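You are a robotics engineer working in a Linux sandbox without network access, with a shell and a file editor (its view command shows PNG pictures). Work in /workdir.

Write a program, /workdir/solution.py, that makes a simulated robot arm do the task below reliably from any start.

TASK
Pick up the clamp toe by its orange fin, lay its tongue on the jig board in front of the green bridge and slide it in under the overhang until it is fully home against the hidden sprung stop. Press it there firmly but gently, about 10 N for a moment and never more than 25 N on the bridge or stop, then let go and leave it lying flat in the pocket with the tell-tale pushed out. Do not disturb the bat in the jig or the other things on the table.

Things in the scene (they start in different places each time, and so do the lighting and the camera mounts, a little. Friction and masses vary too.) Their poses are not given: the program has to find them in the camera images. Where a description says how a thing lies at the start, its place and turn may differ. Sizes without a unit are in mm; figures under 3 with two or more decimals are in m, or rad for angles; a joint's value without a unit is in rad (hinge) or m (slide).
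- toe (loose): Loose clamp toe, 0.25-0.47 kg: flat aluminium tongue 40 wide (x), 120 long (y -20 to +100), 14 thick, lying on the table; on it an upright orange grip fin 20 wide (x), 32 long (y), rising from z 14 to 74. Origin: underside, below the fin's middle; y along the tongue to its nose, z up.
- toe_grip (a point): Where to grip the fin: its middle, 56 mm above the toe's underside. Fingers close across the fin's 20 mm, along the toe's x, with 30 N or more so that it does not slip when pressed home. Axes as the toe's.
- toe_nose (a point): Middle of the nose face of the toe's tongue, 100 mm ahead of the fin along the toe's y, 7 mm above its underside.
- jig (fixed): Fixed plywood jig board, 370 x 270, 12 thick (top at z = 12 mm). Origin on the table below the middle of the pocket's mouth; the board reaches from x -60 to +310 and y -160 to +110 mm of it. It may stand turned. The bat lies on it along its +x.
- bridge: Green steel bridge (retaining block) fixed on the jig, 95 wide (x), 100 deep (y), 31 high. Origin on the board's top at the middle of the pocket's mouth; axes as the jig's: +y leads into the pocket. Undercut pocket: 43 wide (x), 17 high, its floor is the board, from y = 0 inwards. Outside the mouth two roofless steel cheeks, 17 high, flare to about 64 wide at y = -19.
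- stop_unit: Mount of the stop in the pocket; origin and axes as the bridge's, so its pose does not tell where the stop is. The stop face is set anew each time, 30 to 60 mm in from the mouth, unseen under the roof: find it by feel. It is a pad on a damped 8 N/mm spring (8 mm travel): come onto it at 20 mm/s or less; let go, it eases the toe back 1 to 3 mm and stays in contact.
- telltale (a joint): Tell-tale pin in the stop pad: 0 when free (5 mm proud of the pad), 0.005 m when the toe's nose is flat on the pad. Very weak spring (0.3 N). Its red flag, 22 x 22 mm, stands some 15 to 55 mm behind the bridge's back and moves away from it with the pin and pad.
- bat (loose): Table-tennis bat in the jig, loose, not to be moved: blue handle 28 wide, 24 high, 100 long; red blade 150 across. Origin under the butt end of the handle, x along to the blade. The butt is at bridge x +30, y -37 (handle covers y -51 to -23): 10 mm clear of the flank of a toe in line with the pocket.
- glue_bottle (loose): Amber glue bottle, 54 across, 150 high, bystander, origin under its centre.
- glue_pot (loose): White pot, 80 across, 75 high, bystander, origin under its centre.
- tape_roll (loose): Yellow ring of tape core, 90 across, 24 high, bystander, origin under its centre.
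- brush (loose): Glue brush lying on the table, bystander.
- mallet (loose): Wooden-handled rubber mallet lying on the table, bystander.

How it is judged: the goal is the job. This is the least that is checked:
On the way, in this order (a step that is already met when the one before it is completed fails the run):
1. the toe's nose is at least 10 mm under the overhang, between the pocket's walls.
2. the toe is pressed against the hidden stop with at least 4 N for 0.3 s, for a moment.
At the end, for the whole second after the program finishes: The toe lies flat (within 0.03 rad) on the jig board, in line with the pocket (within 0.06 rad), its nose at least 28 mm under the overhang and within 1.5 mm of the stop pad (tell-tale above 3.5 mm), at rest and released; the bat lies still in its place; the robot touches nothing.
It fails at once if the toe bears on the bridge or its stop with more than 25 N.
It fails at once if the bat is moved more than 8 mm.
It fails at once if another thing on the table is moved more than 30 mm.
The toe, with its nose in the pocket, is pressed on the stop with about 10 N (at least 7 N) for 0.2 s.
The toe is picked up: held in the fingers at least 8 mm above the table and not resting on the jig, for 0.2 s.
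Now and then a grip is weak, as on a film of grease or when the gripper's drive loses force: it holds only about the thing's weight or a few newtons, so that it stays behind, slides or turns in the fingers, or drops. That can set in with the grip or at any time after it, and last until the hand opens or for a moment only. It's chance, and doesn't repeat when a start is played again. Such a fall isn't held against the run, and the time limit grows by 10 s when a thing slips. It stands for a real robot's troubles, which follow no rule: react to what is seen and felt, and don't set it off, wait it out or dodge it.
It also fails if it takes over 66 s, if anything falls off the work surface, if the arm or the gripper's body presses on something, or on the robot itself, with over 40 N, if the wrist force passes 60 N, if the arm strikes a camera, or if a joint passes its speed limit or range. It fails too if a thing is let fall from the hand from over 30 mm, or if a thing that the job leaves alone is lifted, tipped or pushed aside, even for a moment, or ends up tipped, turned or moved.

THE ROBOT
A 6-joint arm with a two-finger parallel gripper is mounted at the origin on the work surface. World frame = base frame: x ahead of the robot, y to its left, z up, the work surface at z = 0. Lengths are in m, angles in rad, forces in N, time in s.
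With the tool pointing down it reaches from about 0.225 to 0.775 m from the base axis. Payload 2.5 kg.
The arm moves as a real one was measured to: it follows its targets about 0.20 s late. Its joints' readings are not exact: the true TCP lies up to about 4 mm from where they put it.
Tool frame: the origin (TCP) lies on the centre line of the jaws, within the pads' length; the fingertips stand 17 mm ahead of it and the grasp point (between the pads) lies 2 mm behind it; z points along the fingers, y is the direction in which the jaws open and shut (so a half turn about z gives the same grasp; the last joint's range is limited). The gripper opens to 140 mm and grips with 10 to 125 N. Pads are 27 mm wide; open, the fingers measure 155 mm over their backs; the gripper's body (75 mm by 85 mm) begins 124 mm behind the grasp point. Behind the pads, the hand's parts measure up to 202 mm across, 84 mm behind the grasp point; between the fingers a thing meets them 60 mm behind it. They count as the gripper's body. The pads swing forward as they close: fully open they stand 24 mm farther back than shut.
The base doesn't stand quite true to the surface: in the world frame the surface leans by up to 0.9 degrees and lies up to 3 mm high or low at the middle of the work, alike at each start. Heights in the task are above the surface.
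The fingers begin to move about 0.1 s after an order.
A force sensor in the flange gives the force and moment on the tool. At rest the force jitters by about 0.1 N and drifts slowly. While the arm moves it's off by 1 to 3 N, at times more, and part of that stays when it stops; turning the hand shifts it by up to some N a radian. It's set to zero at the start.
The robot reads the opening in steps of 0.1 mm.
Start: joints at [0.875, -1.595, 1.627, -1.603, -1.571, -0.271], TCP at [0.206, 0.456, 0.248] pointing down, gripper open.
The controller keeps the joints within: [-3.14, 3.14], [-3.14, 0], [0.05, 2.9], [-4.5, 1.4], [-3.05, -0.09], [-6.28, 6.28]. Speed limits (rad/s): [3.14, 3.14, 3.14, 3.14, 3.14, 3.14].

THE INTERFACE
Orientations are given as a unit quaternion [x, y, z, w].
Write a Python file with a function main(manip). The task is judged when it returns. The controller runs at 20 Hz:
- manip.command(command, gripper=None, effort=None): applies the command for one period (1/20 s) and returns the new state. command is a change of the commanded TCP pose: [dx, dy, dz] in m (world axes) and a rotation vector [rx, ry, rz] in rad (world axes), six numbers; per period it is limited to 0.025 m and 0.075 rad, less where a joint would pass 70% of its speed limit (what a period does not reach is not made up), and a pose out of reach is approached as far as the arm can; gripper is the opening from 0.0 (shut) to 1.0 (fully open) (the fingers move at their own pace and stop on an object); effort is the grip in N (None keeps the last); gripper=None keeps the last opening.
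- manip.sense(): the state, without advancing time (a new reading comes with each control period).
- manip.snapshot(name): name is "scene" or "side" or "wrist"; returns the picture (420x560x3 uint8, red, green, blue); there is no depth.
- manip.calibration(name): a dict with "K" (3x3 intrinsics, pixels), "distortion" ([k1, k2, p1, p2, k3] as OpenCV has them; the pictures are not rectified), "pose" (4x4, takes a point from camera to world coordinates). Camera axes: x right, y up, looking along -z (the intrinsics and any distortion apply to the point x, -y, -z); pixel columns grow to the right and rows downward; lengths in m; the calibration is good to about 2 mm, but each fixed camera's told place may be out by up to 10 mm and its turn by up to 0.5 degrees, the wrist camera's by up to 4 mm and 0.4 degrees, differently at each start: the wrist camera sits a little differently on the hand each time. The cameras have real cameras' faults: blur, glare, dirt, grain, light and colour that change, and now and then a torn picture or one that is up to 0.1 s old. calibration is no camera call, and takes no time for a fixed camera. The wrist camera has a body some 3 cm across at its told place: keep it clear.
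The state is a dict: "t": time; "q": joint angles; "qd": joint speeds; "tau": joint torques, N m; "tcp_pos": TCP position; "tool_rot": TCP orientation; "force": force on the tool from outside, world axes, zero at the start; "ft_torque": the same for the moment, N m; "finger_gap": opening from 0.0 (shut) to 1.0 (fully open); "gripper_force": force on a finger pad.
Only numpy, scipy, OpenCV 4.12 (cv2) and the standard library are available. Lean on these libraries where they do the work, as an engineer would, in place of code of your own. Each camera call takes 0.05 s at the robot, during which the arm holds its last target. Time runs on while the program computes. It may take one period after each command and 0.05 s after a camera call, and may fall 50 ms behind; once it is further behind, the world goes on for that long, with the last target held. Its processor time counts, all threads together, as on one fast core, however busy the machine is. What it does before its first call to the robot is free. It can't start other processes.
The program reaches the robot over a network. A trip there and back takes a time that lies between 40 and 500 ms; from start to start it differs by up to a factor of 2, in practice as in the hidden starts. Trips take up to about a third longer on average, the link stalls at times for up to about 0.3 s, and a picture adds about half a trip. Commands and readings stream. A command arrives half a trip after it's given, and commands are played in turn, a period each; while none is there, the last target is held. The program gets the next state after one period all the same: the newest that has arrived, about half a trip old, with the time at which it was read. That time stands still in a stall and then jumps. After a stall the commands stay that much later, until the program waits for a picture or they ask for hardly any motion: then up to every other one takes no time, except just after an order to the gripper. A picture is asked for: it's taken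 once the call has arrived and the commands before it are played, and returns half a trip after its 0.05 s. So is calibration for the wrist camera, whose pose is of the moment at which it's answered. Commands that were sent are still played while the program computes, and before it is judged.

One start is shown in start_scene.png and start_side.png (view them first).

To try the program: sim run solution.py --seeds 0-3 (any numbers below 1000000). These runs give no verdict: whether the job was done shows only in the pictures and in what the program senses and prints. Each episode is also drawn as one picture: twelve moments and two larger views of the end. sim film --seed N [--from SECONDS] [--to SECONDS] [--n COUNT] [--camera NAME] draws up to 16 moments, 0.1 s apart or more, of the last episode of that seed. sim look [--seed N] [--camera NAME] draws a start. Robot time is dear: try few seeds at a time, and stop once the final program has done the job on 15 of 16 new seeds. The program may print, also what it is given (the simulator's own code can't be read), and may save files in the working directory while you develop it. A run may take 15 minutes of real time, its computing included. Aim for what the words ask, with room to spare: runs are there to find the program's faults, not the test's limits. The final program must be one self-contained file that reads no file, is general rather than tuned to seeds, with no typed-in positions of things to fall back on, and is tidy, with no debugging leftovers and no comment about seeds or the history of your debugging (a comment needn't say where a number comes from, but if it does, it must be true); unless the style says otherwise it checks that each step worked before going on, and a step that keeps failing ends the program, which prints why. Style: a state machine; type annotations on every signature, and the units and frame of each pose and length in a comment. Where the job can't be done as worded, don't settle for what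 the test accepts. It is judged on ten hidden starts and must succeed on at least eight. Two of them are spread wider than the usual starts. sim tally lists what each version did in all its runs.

View /workdir/start_scene.png

View /workdir/start_side.png

```bash
cd /workdir; ls -la; sim --help; sim run --help; sim film --help; sim look --help; nproc; python3 -c "import cv2,scipy,sys;print(cv2.__version__,scipy.__version__,sys.version)"
```

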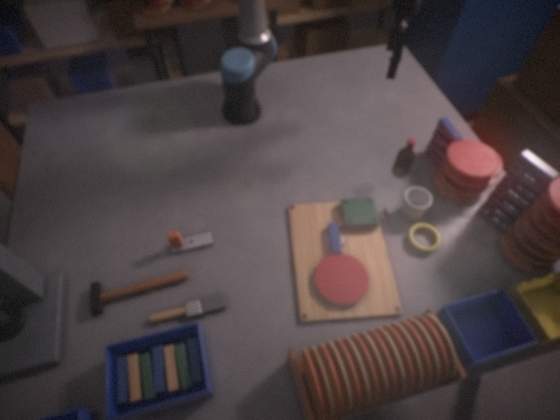

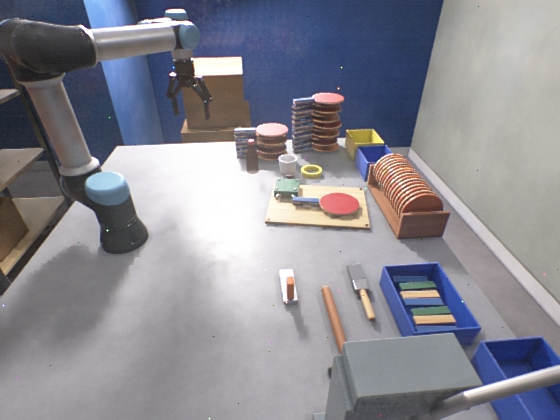

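```text
total 608
drwxr-xr-x  3 agent agent   4096 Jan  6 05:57 .
drwxr-xr-x 23 root  root    4096 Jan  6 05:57 ..
drwxr-xr-x  2 agent agent   4096 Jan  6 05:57 pics
-rw-r--r--  1 agent agent 308420 Jan  1  1970 start_scene.png
-rw-r--r--  1 agent agent 297375 Jan  1  1970 start_side.png
usage: sim [-h] {run,look,film,tally} ...

positional arguments:
  {run,look,film,tally}

options:
  -h, --help            show this help message and exit
usage: sim run [-h] [--seeds SEEDS] [--film] program

positional arguments:
  program

options:
  -h, --help     show this help message and exit
  --seeds SEEDS
  --film
usage: sim film [-h] [--seed SEED] [--from START] [--to STOP] [--n N]
                [--camera CAMERA]

options:
  -h, --help       show this help message and exit
  --seed SEED
  --from START
  --to STOP
  --n N
  --camera CAMERA
usage: sim look [-h] [--seed SEED] [--camera CAMERA]

options:
  -h, --help       show this help message and exit
  --seed SEED
  --camera CAMERA
4
4.12.0 1.16.1 3.13.15 (main, Aug  5 2026, 12:25:43) [GCC 15.3.0]
```

```bash
cd /workdir; for s in 1 2 3 4 5 6; do sim look --seed $s; done; sim look --seed 1 --camera wrist; ls -R pics; sim tally
```

```text
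picture: /workdir/pics/look_1.png
picture: /workdir/pics/look_2.png
picture: /workdir/pics/look_3.png
picture: /workdir/pics/look_4.png
picture: /workdir/pics/look_5.png
picture: /workdir/pics/look_6.png
picture: /workdir/pics/look_7.png
pics:
look_1.png
look_2.png
look_3.png
look_4.png
look_5.png
look_6.png
look_7.png
no runs yet
```

```bash
cd /workdir; python3 -c "
import cv2,numpy as np
ims=[cv2.imread(f'pics/look_{i}.png') for i in range(1,8)]
print([i.shape for i in ims])
"
```

View /workdir/pics/look_1.png

View /workdir/pics/look_7.png

```text
[(420, 560, 3), (420, 560, 3), (420, 560, 3), (420, 560, 3), (420, 560, 3), (420, 560, 3), (420, 560, 3)]
```

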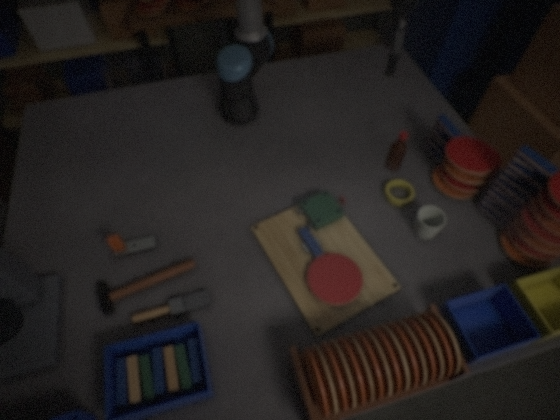

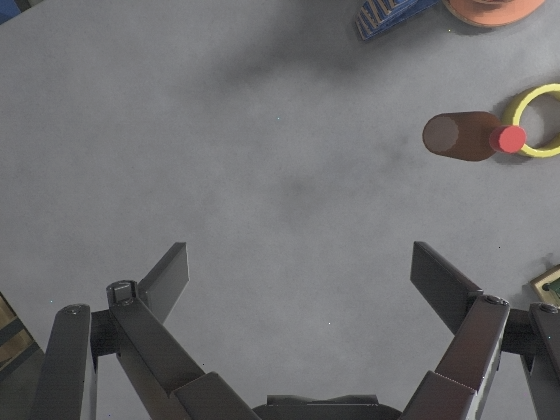

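```bash
cd /workdir; for s in 1 2 3 4 5 6; do sim look --seed $s --camera side; done; python3 -c "
import cv2,numpy as np
ims=[cv2.imread(f'pics/look_{i}.png') for i in range(1,7)]
cv2.imwrite('m1.png',np.vstack([np.hstack(ims[:3]),np.hstack(ims[3:])]))
ims=[cv2.imread(f'pics/look_{i}.png') for i in range(8,14)]
cv2.imwrite('m2.png',np.vstack([np.hstack(ims[:3]),np.hstack(ims[3:])]))
"
```

View /workdir/m1.png

View /workdir/m2.png

```text
picture: /workdir/pics/look_8.png
picture: /workdir/pics/look_9.png
picture: /workdir/pics/look_10.png
picture: /workdir/pics/look_11.png
picture: /workdir/pics/look_12.png
picture: /workdir/pics/look_13.png
```

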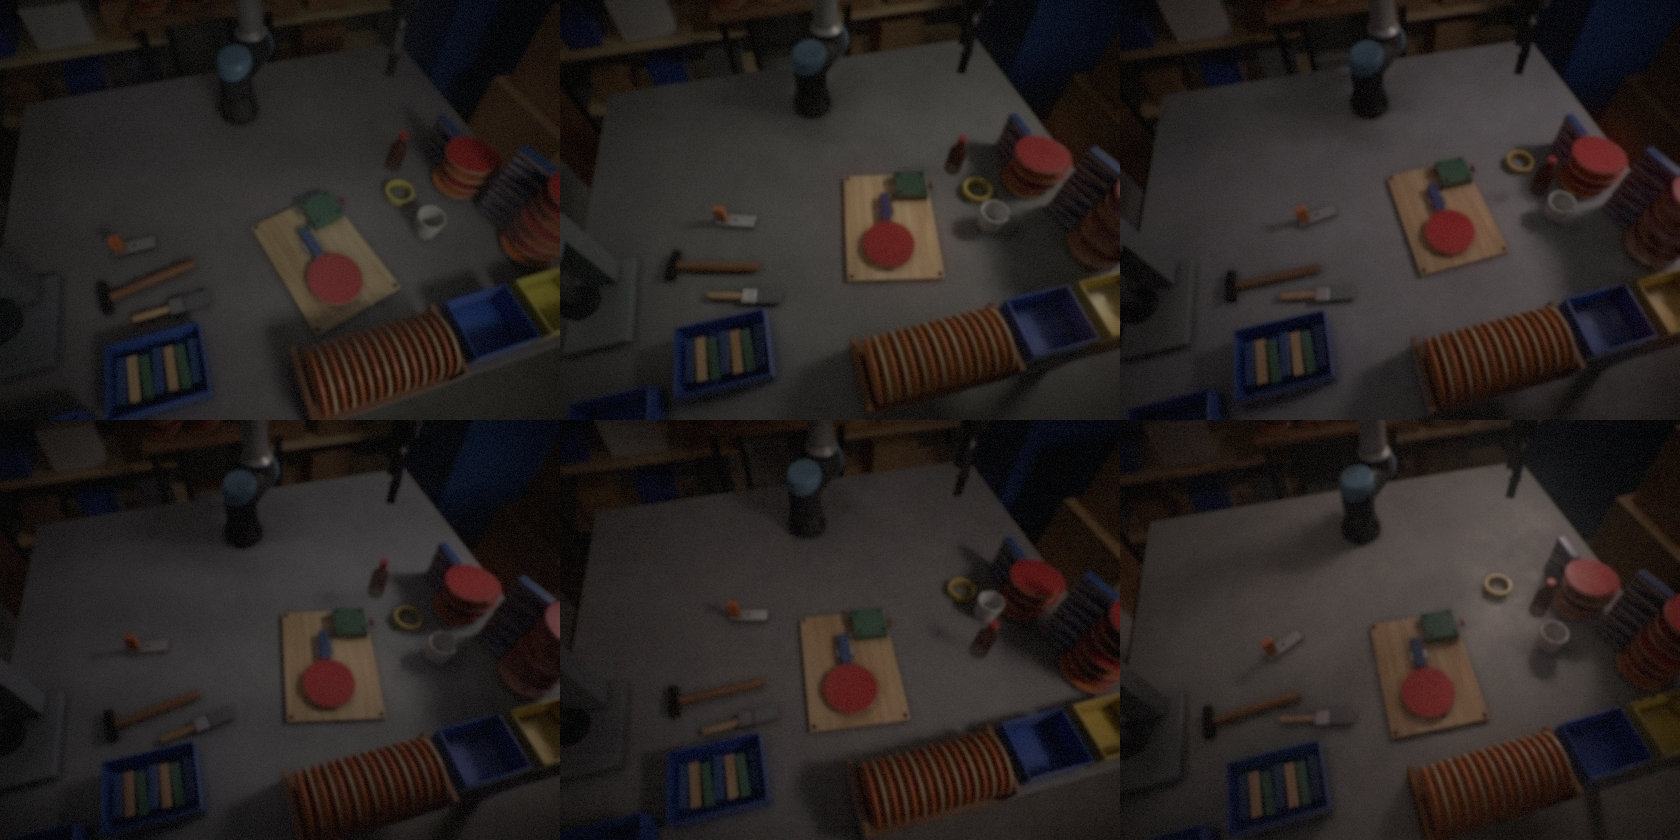

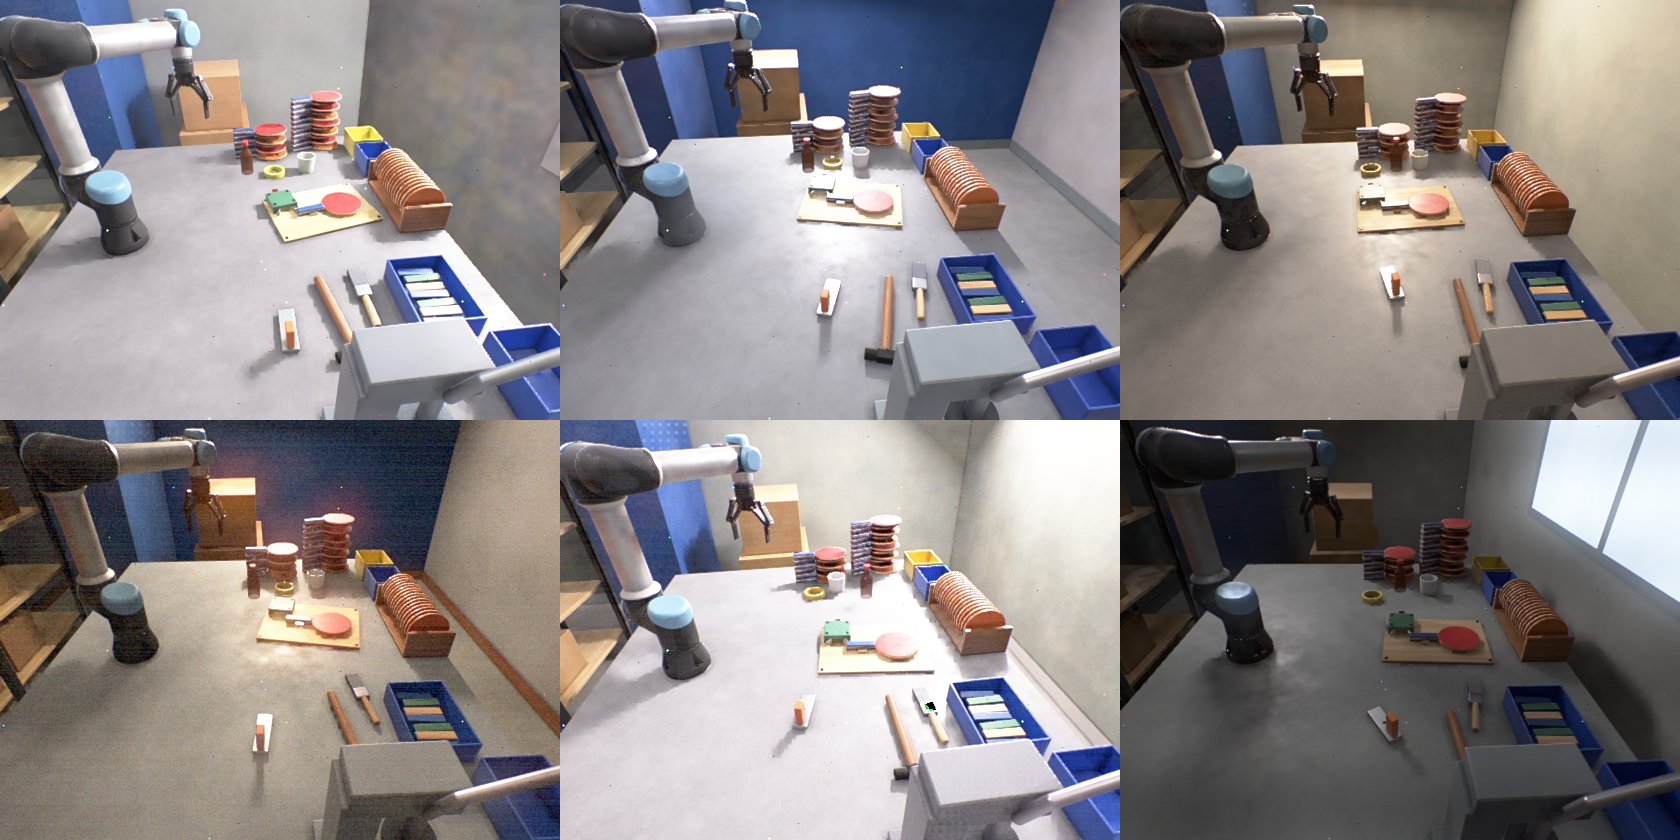

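```bash
cd /workdir; mkdir -p dev data; cat > dev/p0.py <<'E'
import numpy as np, pickle, time
from scipy.spatial.transform import Rotation as R
np.set_printoptions(precision=4,suppress=True)
def main(m):
    s=m.sense(); print(s)
    print(R.from_quat(s['tool_rot']).as_matrix())
    d={}
    for n in ['scene','side','wrist']:
        c=m.calibration(n); print(n,c); d[n]=(m.snapshot(n),c); print(m.sense()['t'])
    T=np.eye(4);T[:3,:3]=R.from_quat(s['tool_rot']).as_matrix();T[:3,3]=s['tcp_pos']
    print(np.linalg.inv(T)@d['wrist'][1]['pose'])
    pickle.dump(d,open('data/p0.pkl','wb'))
    for i in range(30):
        s=m.command([0,0,0.002 if i<10 else 0,0,0,0]); print(s['t'],s['tcp_pos'],s['force'])
E
sim run dev/p0.py --seeds 0; ls data
```

```text
seed 0: ran (3.78 s)
  peaks (forces smoothed over 0.04 s; joint_speed as a share of its limit): {'wrist_N': 0.26, 'joint_speed': 0.03}
  printed:
    {'t': 0.0, 'q': array([ 0.8747, -1.5945,  1.6272, -1.6035, -1.5708, -0.2713]), 'qd': array([ 0.001 , -0.0005, -0.002 , -0.0009, -0.0015, -0.0005]), 'tau': array([  0.3984, -22.503 , -23.7067,  -2.665 ,   0.0328,   0.0093]), 'tcp_pos': array([0.2061, 0.4556, 0.2482]), 'tool_rot': array([0.8403, 0.5422, 0.    , 0.    ]), 'force': array([0., 0., 0.]), 'ft_torque': array([-0.0001, -0.001 ,  0.0006]), 'gripper_force': 0.0, 'finger_gap': 1.0004285714285712}
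    [[ 0.4121  0.9111  0.    ]
     [ 0.9111 -0.4121  0.    ]
     [ 0.      0.     -1.    ]]
    scene {'K': array([[376.075,   0.   , 280.375],
           [  0.   , 375.9  , 209.85 ],
           [  0.   ,   0.   ,   1.   ]]), 'distortion': array([-0.028 ,  0.0185,  0.    ,  0.    ,  0.    ]), 'pose': array([[ 0.236 , -0.816 ,  0.5277,  1.1118],
           [ 0.9718,  0.1967, -0.1304, -0.1412],
           [ 0.0026,  0.5435,  0.8394,  1.0024],
           [ 0.    ,  0.    ,  0.    ,  1.    ]])}
    0.1667
    side {'K': array([[341.8625,   0.    , 283.56  ],
           [  0.    , 341.3812, 212.1163],
           [  0.    ,   0.    ,   1.    ]]), 'distortion': array([-0.0551,  0.0623, -0.0006,  0.0009, -0.0206]), 'pose': array([[ 0.996 ,  0.0332, -0.0829,  0.4409],
           [-0.0874,  0.5551, -0.8272, -0.9512],
           [ 0.0186,  0.8311,  0.5558,  0.694 ],
           [ 0.    ,  0.    ,  0.    ,  1.    ]])}
    0.425
    wrist {'K': array([[343.3938,   0.    , 282.1425],
           [  0.    , 342.9213, 208.2925],
           [  0.    ,   0.    ,   1.    ]]), 'distortion': array([-0.0554,  0.0626, -0.0004,  0.0016, -0.0214]), 'pose': array([[ 0.9111,  0.3993,  0.1024,  0.2275],
           [-0.4123,  0.8821,  0.2278,  0.5377],
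           [ 0.0006, -0.2498,  0.9683,  0.4548],
           [ 0.    ,  0.    ,  0.    ,  1.    ]])}
    0.8167
    [[-0.0001  0.9683  0.2498  0.0837]
     [ 1.      0.0003 -0.0006 -0.0144]
     [-0.0006  0.2498 -0.9683 -0.2066]
     [ 0.      0.      0.      1.    ]]
    0.8833 [0.2061 0.4556 0.2482] [-0.0599  0.0086  0.0614]
    0.9167 [0.2061 0.4556 0.2482] [0.0769 0.1151 0.0659]
    0.9667 [0.2061 0.4556 0.2482] [-0.0559 -0.2087  0.0802]
    1.0333 [0.2061 0.4556 0.2482] [ 0.0776  0.0635 -0.0365]
    1.0833 [0.206  0.4555 0.2486] [-0.0439  0.0648 -0.1272]
    1.1167 [0.206  0.4555 0.249 ] [-0.2145  0.2322 -0.4474]
    1.1833 [0.206  0.4555 0.2502] [ 0.1165 -0.0773 -0.4671]
    1.225 [0.206  0.4555 0.2513] [ 0.2925 -0.0341 -0.4543]
    1.2833 [0.2061 0.4556 0.2531] [-0.3264 -0.0283 -0.1728]
    1.3167 [0.2061 0.4556 0.2543] [-0.625   0.1344 -0.691 ]
    1.3833 [0.2061 0.4556 0.2567] [ 0.0096  0.6093 -0.6792]
    1.4167 [0.2061 0.4556 0.258 ] [-0.2837  0.4356 -1.0154]
    1.4833 [0.2061 0.4556 0.2606] [-0.0887  0.1969 -0.4207]
    1.525 [0.2061 0.4556 0.2622] [-0.3806  0.2791 -0.2503]
    1.5583 [0.2061 0.4556 0.2635] [-0.5638  0.2449 -0.3762]
    1.6333 [0.2061 0.4556 0.2657] [0.0569 0.0459 0.0461]
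    1.6667 [0.2061 0.4556 0.2664] [ 0.3147  0.2441 -0.5561]
    1.725 [0.2061 0.4556 0.2671] [-0.0437  0.4294 -0.7337]
    1.7583 [0.2061 0.4556 0.2674] [ 0.087   0.2022 -0.8745]
    1.8333 [0.2061 0.4556 0.2678] [ 0.1067  0.1201 -0.856 ]
    1.8667 [0.2061 0.4556 0.2679] [ 0.2059  0.2093 -0.6831]
    1.9333 [0.2061 0.4556 0.2681] [ 0.3011  0.2842 -0.7193]
    1.9833 [0.2061 0.4556 0.2681] [ 0.249   0.1315 -0.8681]
    2.025 [0.2061 0.4556 0.2681] [ 0.113   0.4403 -0.8552]
    2.0833 [0.2061 0.4556 0.2682] [ 0.1508  0.1316 -0.7546]
    2.1333 [0.2061 0.4556 0.2682] [ 0.2233  0.3179 -0.8901]
    2.175 [0.2061 0.4556 0.2682] [ 0.0861  0.2828 -0.9262]
    2.2333 [0.2061 0.4556 0.2682] [ 0.1224  0.4493 -0.9824]
    2.2833 [0.2061 0.4556 0.2682] [ 0.0694  0.2053 -0.9148]
    2.3167 [0.2061 0.4556 0.2682] [ 0.1989  0.3629 -0.9963]
seed 0 drawn, picture: /workdir/pics/film_1_0.png
1 run
p0.pkl
```

```bash
cd /workdir; mkdir -p data/look; time for s in $(seq 0 35); do for c in scene side; do f=$(sim look --seed $s --camera $c | sed 's/picture: //'); mv $f data/look/${c}_$s.png; done; done; python3 -c "
import cv2,numpy as np
ims=[cv2.imread(f'data/look/scene_{i}.png')[130:360,60:480] for i in range(7,31)]
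ims=[np.clip(i*(90/np.median(i)),0,255).astype(np.uint8) for i in ims]
cv2.imwrite('m1.png',np.vstack([np.hstack(ims[i:i+4]) for i in range(0,24,4)]))
ims=[cv2.imread(f'data/look/side_{i}.png')[140:370,150:430] for i in range(7,31)]
cv2.imwrite('m2.png',np.vstack([np.hstack(ims[i:i+6]) for i in range(0,24,6)]))
"
```

View /workdir/m1.png

View /workdir/m2.png

```text

real	2m38.509s
user	0m3.002s
sys	0m0.800s
```

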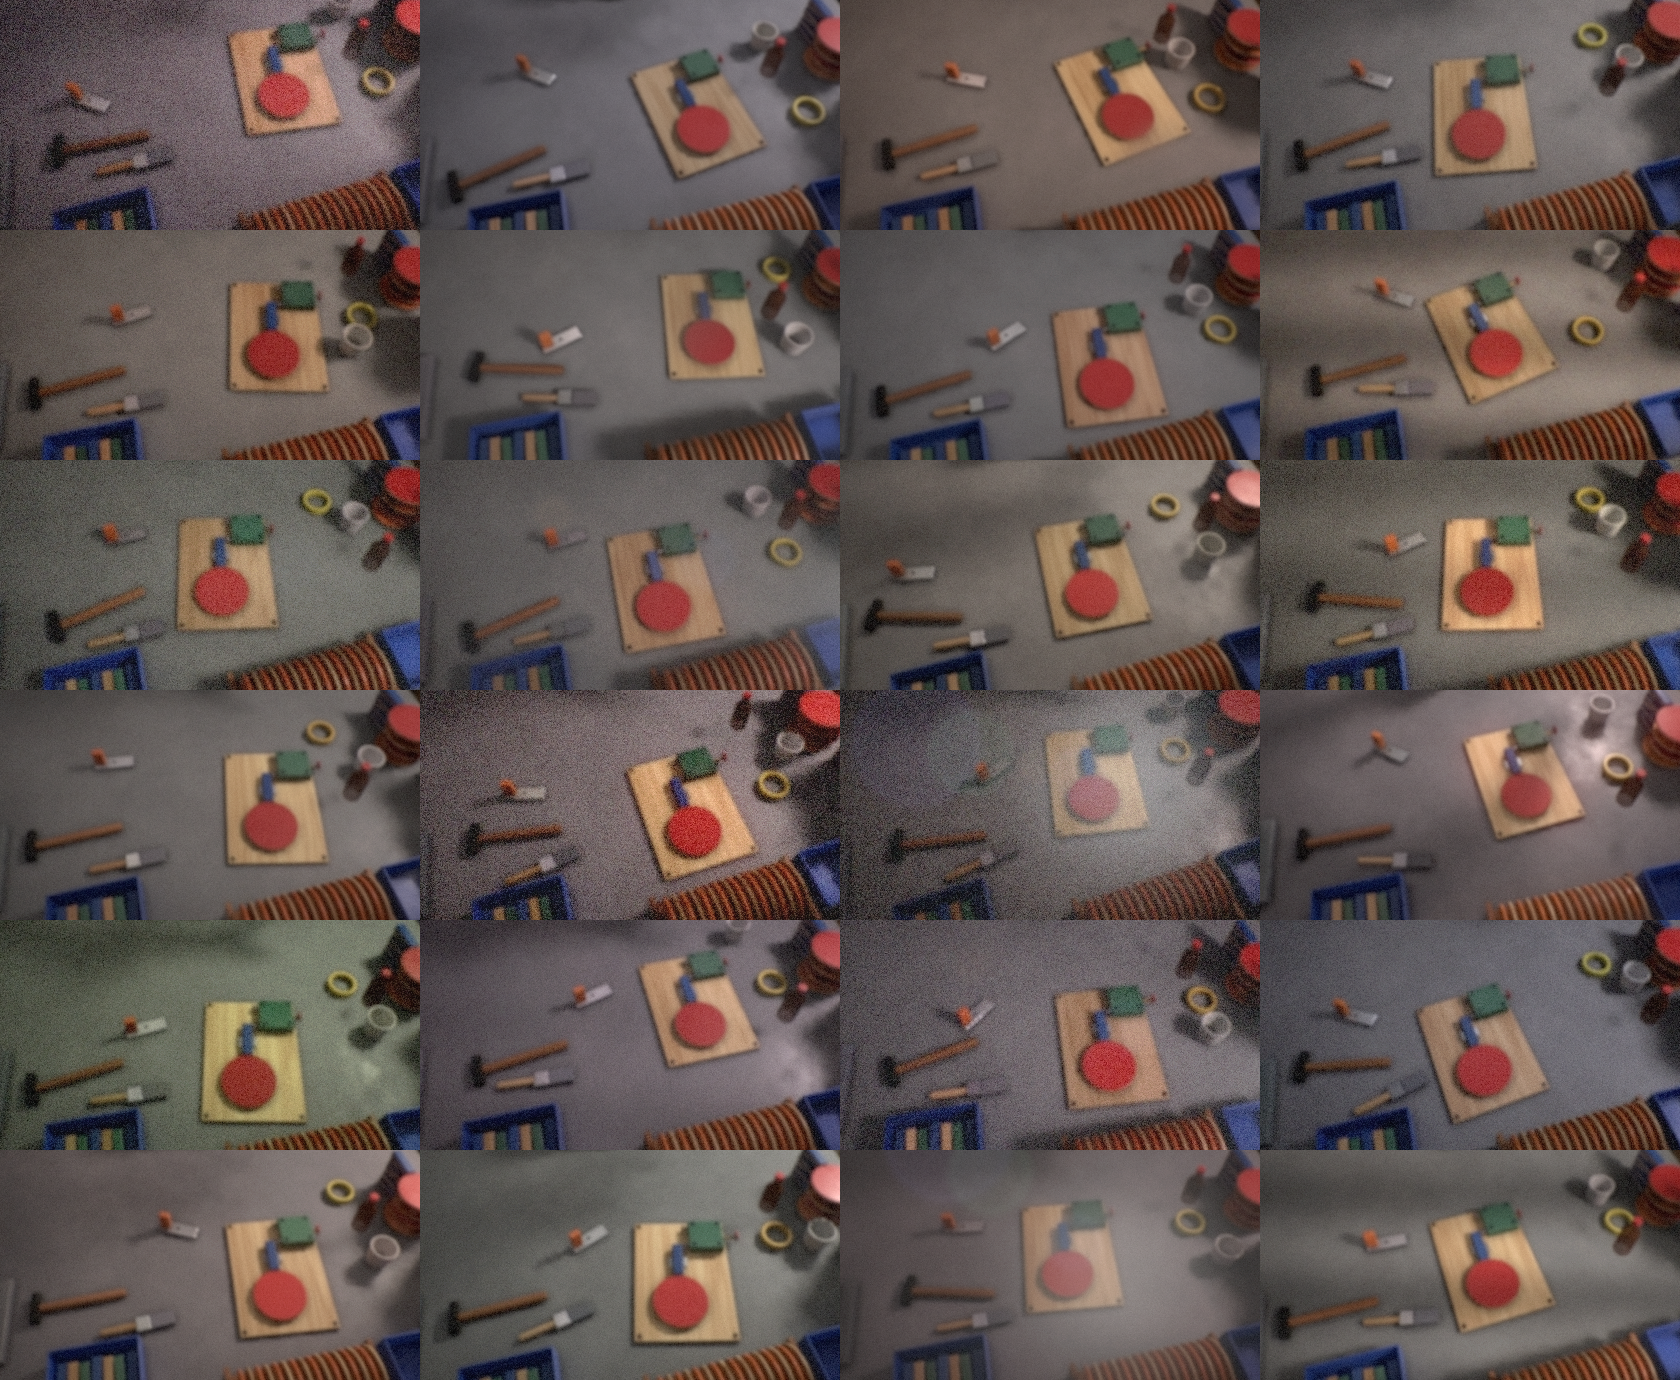

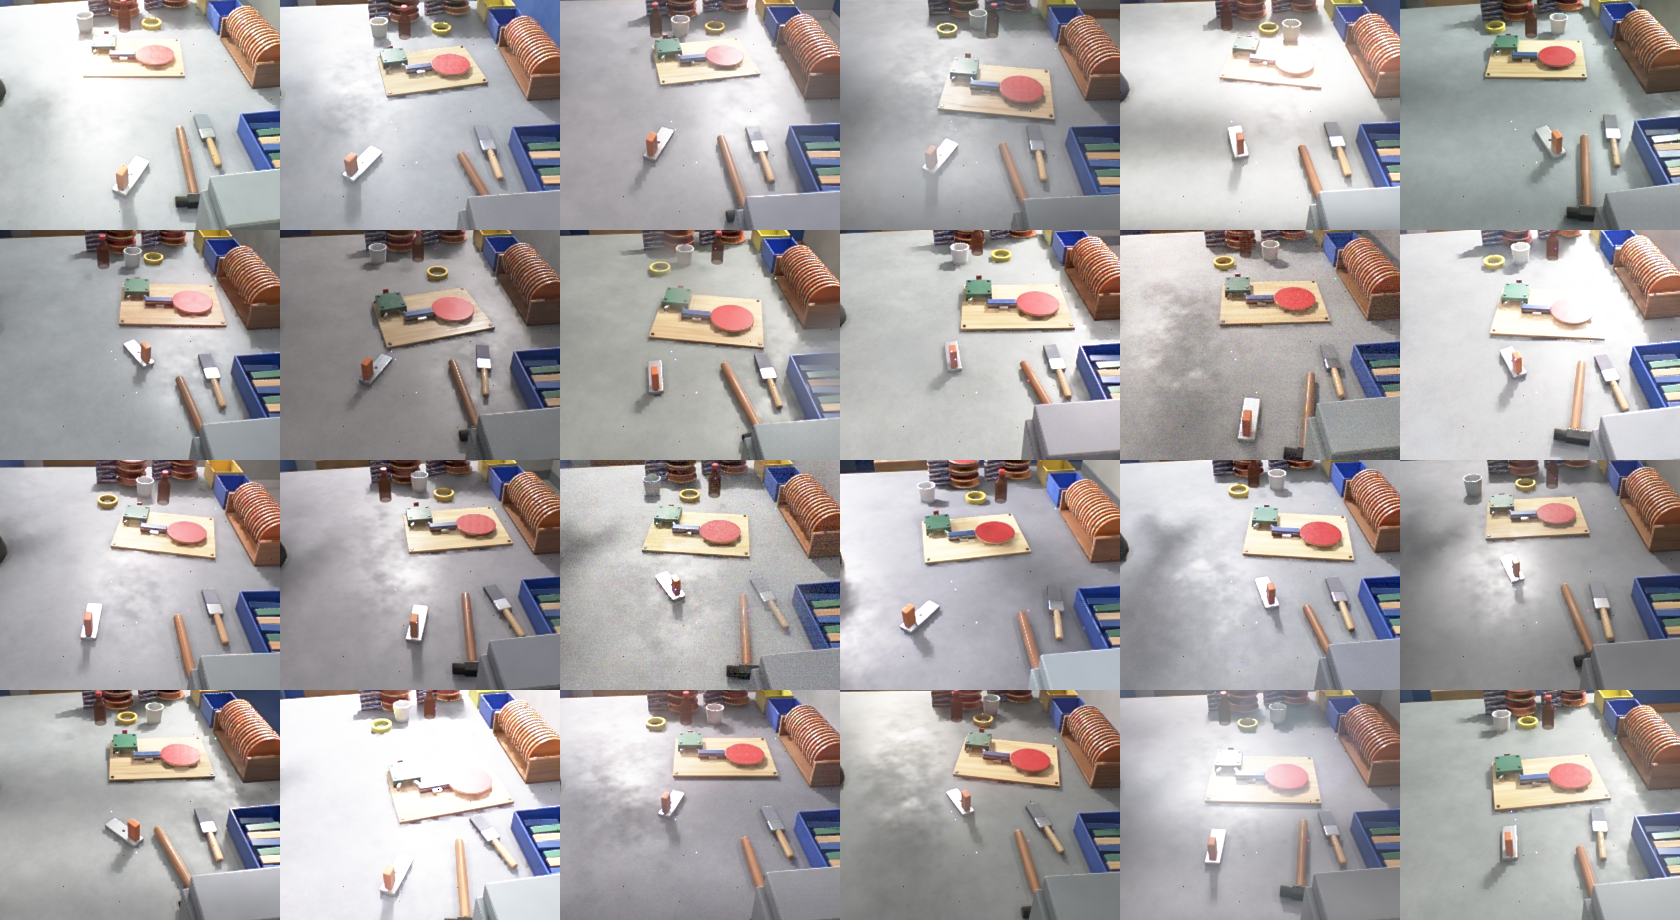

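```bash
cd /workdir; cat > dev/coarse.py <<'E'
import cv2, numpy as np
from dataclasses import dataclass
@dataclass
class View:
    image: np.ndarray
    K: np.ndarray
    dist: np.ndarray
    pose: np.ndarray
    def project(self, pts):
        c=(pts.reshape(-1,3)-self.pose[:3,3])@self.pose[:3,:3]*[1,-1,-1]
        z=np.maximum(c[:,2],1e-3)
        x,y=c[:,0]/z,c[:,1]/z
        r2=np.minimum(x*x+y*y,1.5); k1,k2,p1,p2,k3=self.dist
        g=1+r2*(k1+r2*(k2+r2*k3))
        u=x*g+2*p1*x*y+p2*(r2+2*x*x); v=y*g+p1*(r2+2*y*y)+2*p2*x*y
        return np.stack([self.K[0,0]*u+self.K[0,2],self.K[1,1]*v+self.K[1,2]],-1).reshape(pts.shape[:-1]+(2,))
CELL=0.005
XS=np.arange(0.0,0.9,CELL); YS=np.arange(-0.8,0.8,CELL)
def chroma(img,sigma):
    f=cv2.GaussianBlur(img.astype(np.float32),(0,0),sigma)
    ref=np.median(f[105:315:4,140:420:4].reshape(-1,3),0)
    f=np.log(f/ref+0.15)
    return np.dstack([f[...,0]-f[...,1], f[...,1]-f[...,2]])
def plan(view,feat,z):
    g=np.stack(np.meshgrid(XS,YS,[z],indexing='ij'),-1)[:,:,0]
    return cv2.remap(feat,view.project(g).astype(np.float32),None,cv2.INTER_LINEAR)
def disc(m,r):
    n=int(r/CELL); k=cv2.getStructuringElement(cv2.MORPH_ELLIPSE,(2*n+1,2*n+1)).astype(np.float32)
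    return cv2.filter2D(m,-1,k/k.sum())
def find_jig(view):
    c=chroma(view.image,1.2); rg,gb=c[...,0],c[...,1]
    green=np.clip(np.minimum(-rg,gb+0.2)/0.2,0,1); red=np.clip((rg-np.abs(gb))/0.3,0,1)
    G=disc(plan(view,green,0.043),0.04); Rr=disc(plan(view,red,0.025),0.075)
    best=(-1,)
    for yaw in np.arange(-np.pi,np.pi,0.03):
        c,s=np.cos(yaw),np.sin(yaw); Rm=np.array([[c,-s],[s,c]])
        d=Rm@[0.205,-0.087]/CELL
        S=G*cv2.warpAffine(Rr,np.float32([[1,0,-d[1]],[0,1,-d[0]]]),Rr.shape[::-1])
        S=cv2.blur(S,(3,3))
        _,v,_,(j,i)=cv2.minMaxLoc(S)
        if v>best[0]: best=(v,np.array([XS[i],YS[j]])-Rm@[0,0.05],yaw)
    return best
def find_fin(views):
    tot=1
    for v in views:
        c=chroma(v.image,1.0); rg,gb=c[...,0],c[...,1]
        o=np.clip(np.minimum(rg,2*gb+0.1),0,0.6)
        o=plan(v,o,0.05)
        inner=disc(o,0.012); ring=(disc(o,0.09)*81-disc(o,0.045)*20.25)/60.75
        S=np.clip(inner-4*ring,0,None)
        tot=tot*cv2.dilate(S,np.ones((5,5),np.uint8))
    tot=cv2.GaussianBlur(np.sqrt(tot),(0,0),1.5)
    _,v,_,(j,i)=cv2.minMaxLoc(tot)
    t2=tot.copy(); cv2.circle(t2,(j,i),12,0,-1)
    return v,np.array([XS[i],YS[j]]),t2.max()
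if __name__=='__main__':
    import pickle,time
    d=pickle.load(open('data/p0.pkl','rb')); out=[]
    for s in range(36):
        vs=[View(cv2.imread(f'data/look/{n}_{s}.png')[...,::-1],d[n][1]['K'],d[n][1]['distortion'],d[n][1]['pose']) for n in ['scene','side']]
        t=time.time(); j=find_jig(vs[0]); f=find_fin(vs); 
        print(s,np.round(j[0],2),j[1].round(3),round(j[2],2),'|',round(f[0],3),f[1].round(3),round(f[2],3),round(time.time()-t,2))
E
python3 dev/coarse.py
```

```text
0 0.95 [0.509 0.186] -0.23 | 0.295 [ 0.485 -0.15 ] 0.143 0.15
1 0.96 [0.542 0.087] 0.25 | 0.378 [ 0.505 -0.485] 0.085 0.12
2 0.94 [0.449 0.201] -0.23 | 0.31 [ 0.45 -0.36] 0.148 0.14
3 0.97 [0.397 0.165] 0.04 | 0.266 [ 0.48  -0.295] 0.142 0.13
4 0.95 [0.51  0.176] -0.2 | 0.295 [ 0.445 -0.425] 0.086 0.12
5 0.97 [0.489 0.05 ] -0.11 | 0.224 [ 0.38 -0.32] 0.137 0.12
6 0.96 [0.512 0.08 ] -0.05 | 0.351 [ 0.475 -0.385] 0.036 0.13
7 0.98 [0.393 0.246] -0.14 | 0.261 [ 0.465 -0.425] 0.135 0.12
8 0.96 [0.491 0.155] 0.13 | 0.211 [ 0.35  -0.355] 0.044 0.12
9 0.96 [0.456 0.18 ] 0.13 | 0.348 [ 0.4  -0.31] 0.072 0.12
10 0.97 [0.473 0.031] -0.14 | 0.144 [ 0.395 -0.345] 0.126 0.14
11 0.97 [0.487 0.212] -0.26 | 0.314 [ 0.47 -0.3 ] 0.149 0.14
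12 0.95 [0.46  0.256] -0.2 | 0.263 [ 0.56 -0.29] 0.142 0.14
13 0.97 [0.559 0.135] -0.11 | 0.294 [ 0.55 -0.22] 0.034 0.14
14 0.97 [0.439 0.016] 0.19 | 0.345 [ 0.375 -0.275] 0.118 0.13
15 0.98 [0.47  0.051] -0.2 | 0.437 [ 0.405 -0.315] 0.05 0.14
16 0.91 [0.521 0.075] -0.08 | 0.252 [ 0.455 -0.24 ] 0.166 0.13
17 0.95 [0.487 0.1  ] -0.05 | 0.357 [ 0.485 -0.475] 0.078 0.13
18 0.98 [0.479 0.071] -0.23 | 0.343 [ 0.47 -0.27] 0.144 0.12
19 0.94 [0.524 0.186] -0.23 | 0.299 [ 0.385 -0.36 ] 0.148 0.12
20 0.96 [0.522 0.135] 0.04 | 0.312 [ 0.495 -0.385] 0.156 0.13
21 0.53 [0.413 0.146] -0.14 | 0.256 [ 0.465 -0.235] 0.116 0.12
22 0.72 [0.407 0.15 ] 0.04 | 0.135 [ 0.63  -0.485] 0.091 0.12
23 0.94 [0.579 0.106] -0.23 | 0.309 [ 0.55 -0.27] 0.144 0.14
24 0.95 [0.415 0.2  ] 0.01 | 0.236 [ 0.465 -0.17 ] 0.141 0.13
25 0.98 [0.538 0.156] -0.14 | 0.388 [ 0.505 -0.29 ] 0.157 0.14
26 0.98 [ 0.511 -0.025] 0.13 | 0.127 [ 0.435 -0.435] 0.116 0.15
27 0.95 [0.548 0.186] -0.14 | 0.24 [ 0.44  -0.165] 0.152 0.14
28 0.98 [0.559 0.146] -0.23 | 0.308 [ 0.495 -0.185] 0.057 0.14
29 0.53 [0.451 0.061] -0.17 | 0.174 [ 0.395 -0.335] 0.079 0.14
30 0.96 [0.468 0.025] 0.07 | 0.328 [ 0.445 -0.33 ] 0.043 0.15
31 0.97 [0.555 0.125] 0.01 | 0.264 [ 0.555 -0.45 ] 0.004 0.14
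32 0.97 [0.502 0.12 ] -0.05 | 0.243 [ 0.55 -0.43] 0.087 0.14
33 0.95 [0.553 0.191] -0.14 | 0.199 [ 0.505 -0.255] 0.108 0.14
34 0.96 [0.398 0.105] 0.07 | 0.231 [ 0.475 -0.245] 0.147 0.14
35 0.96 [0.407 0.122] 0.25 | 0.318 [ 0.43 -0.22] 0.075 0.14
```

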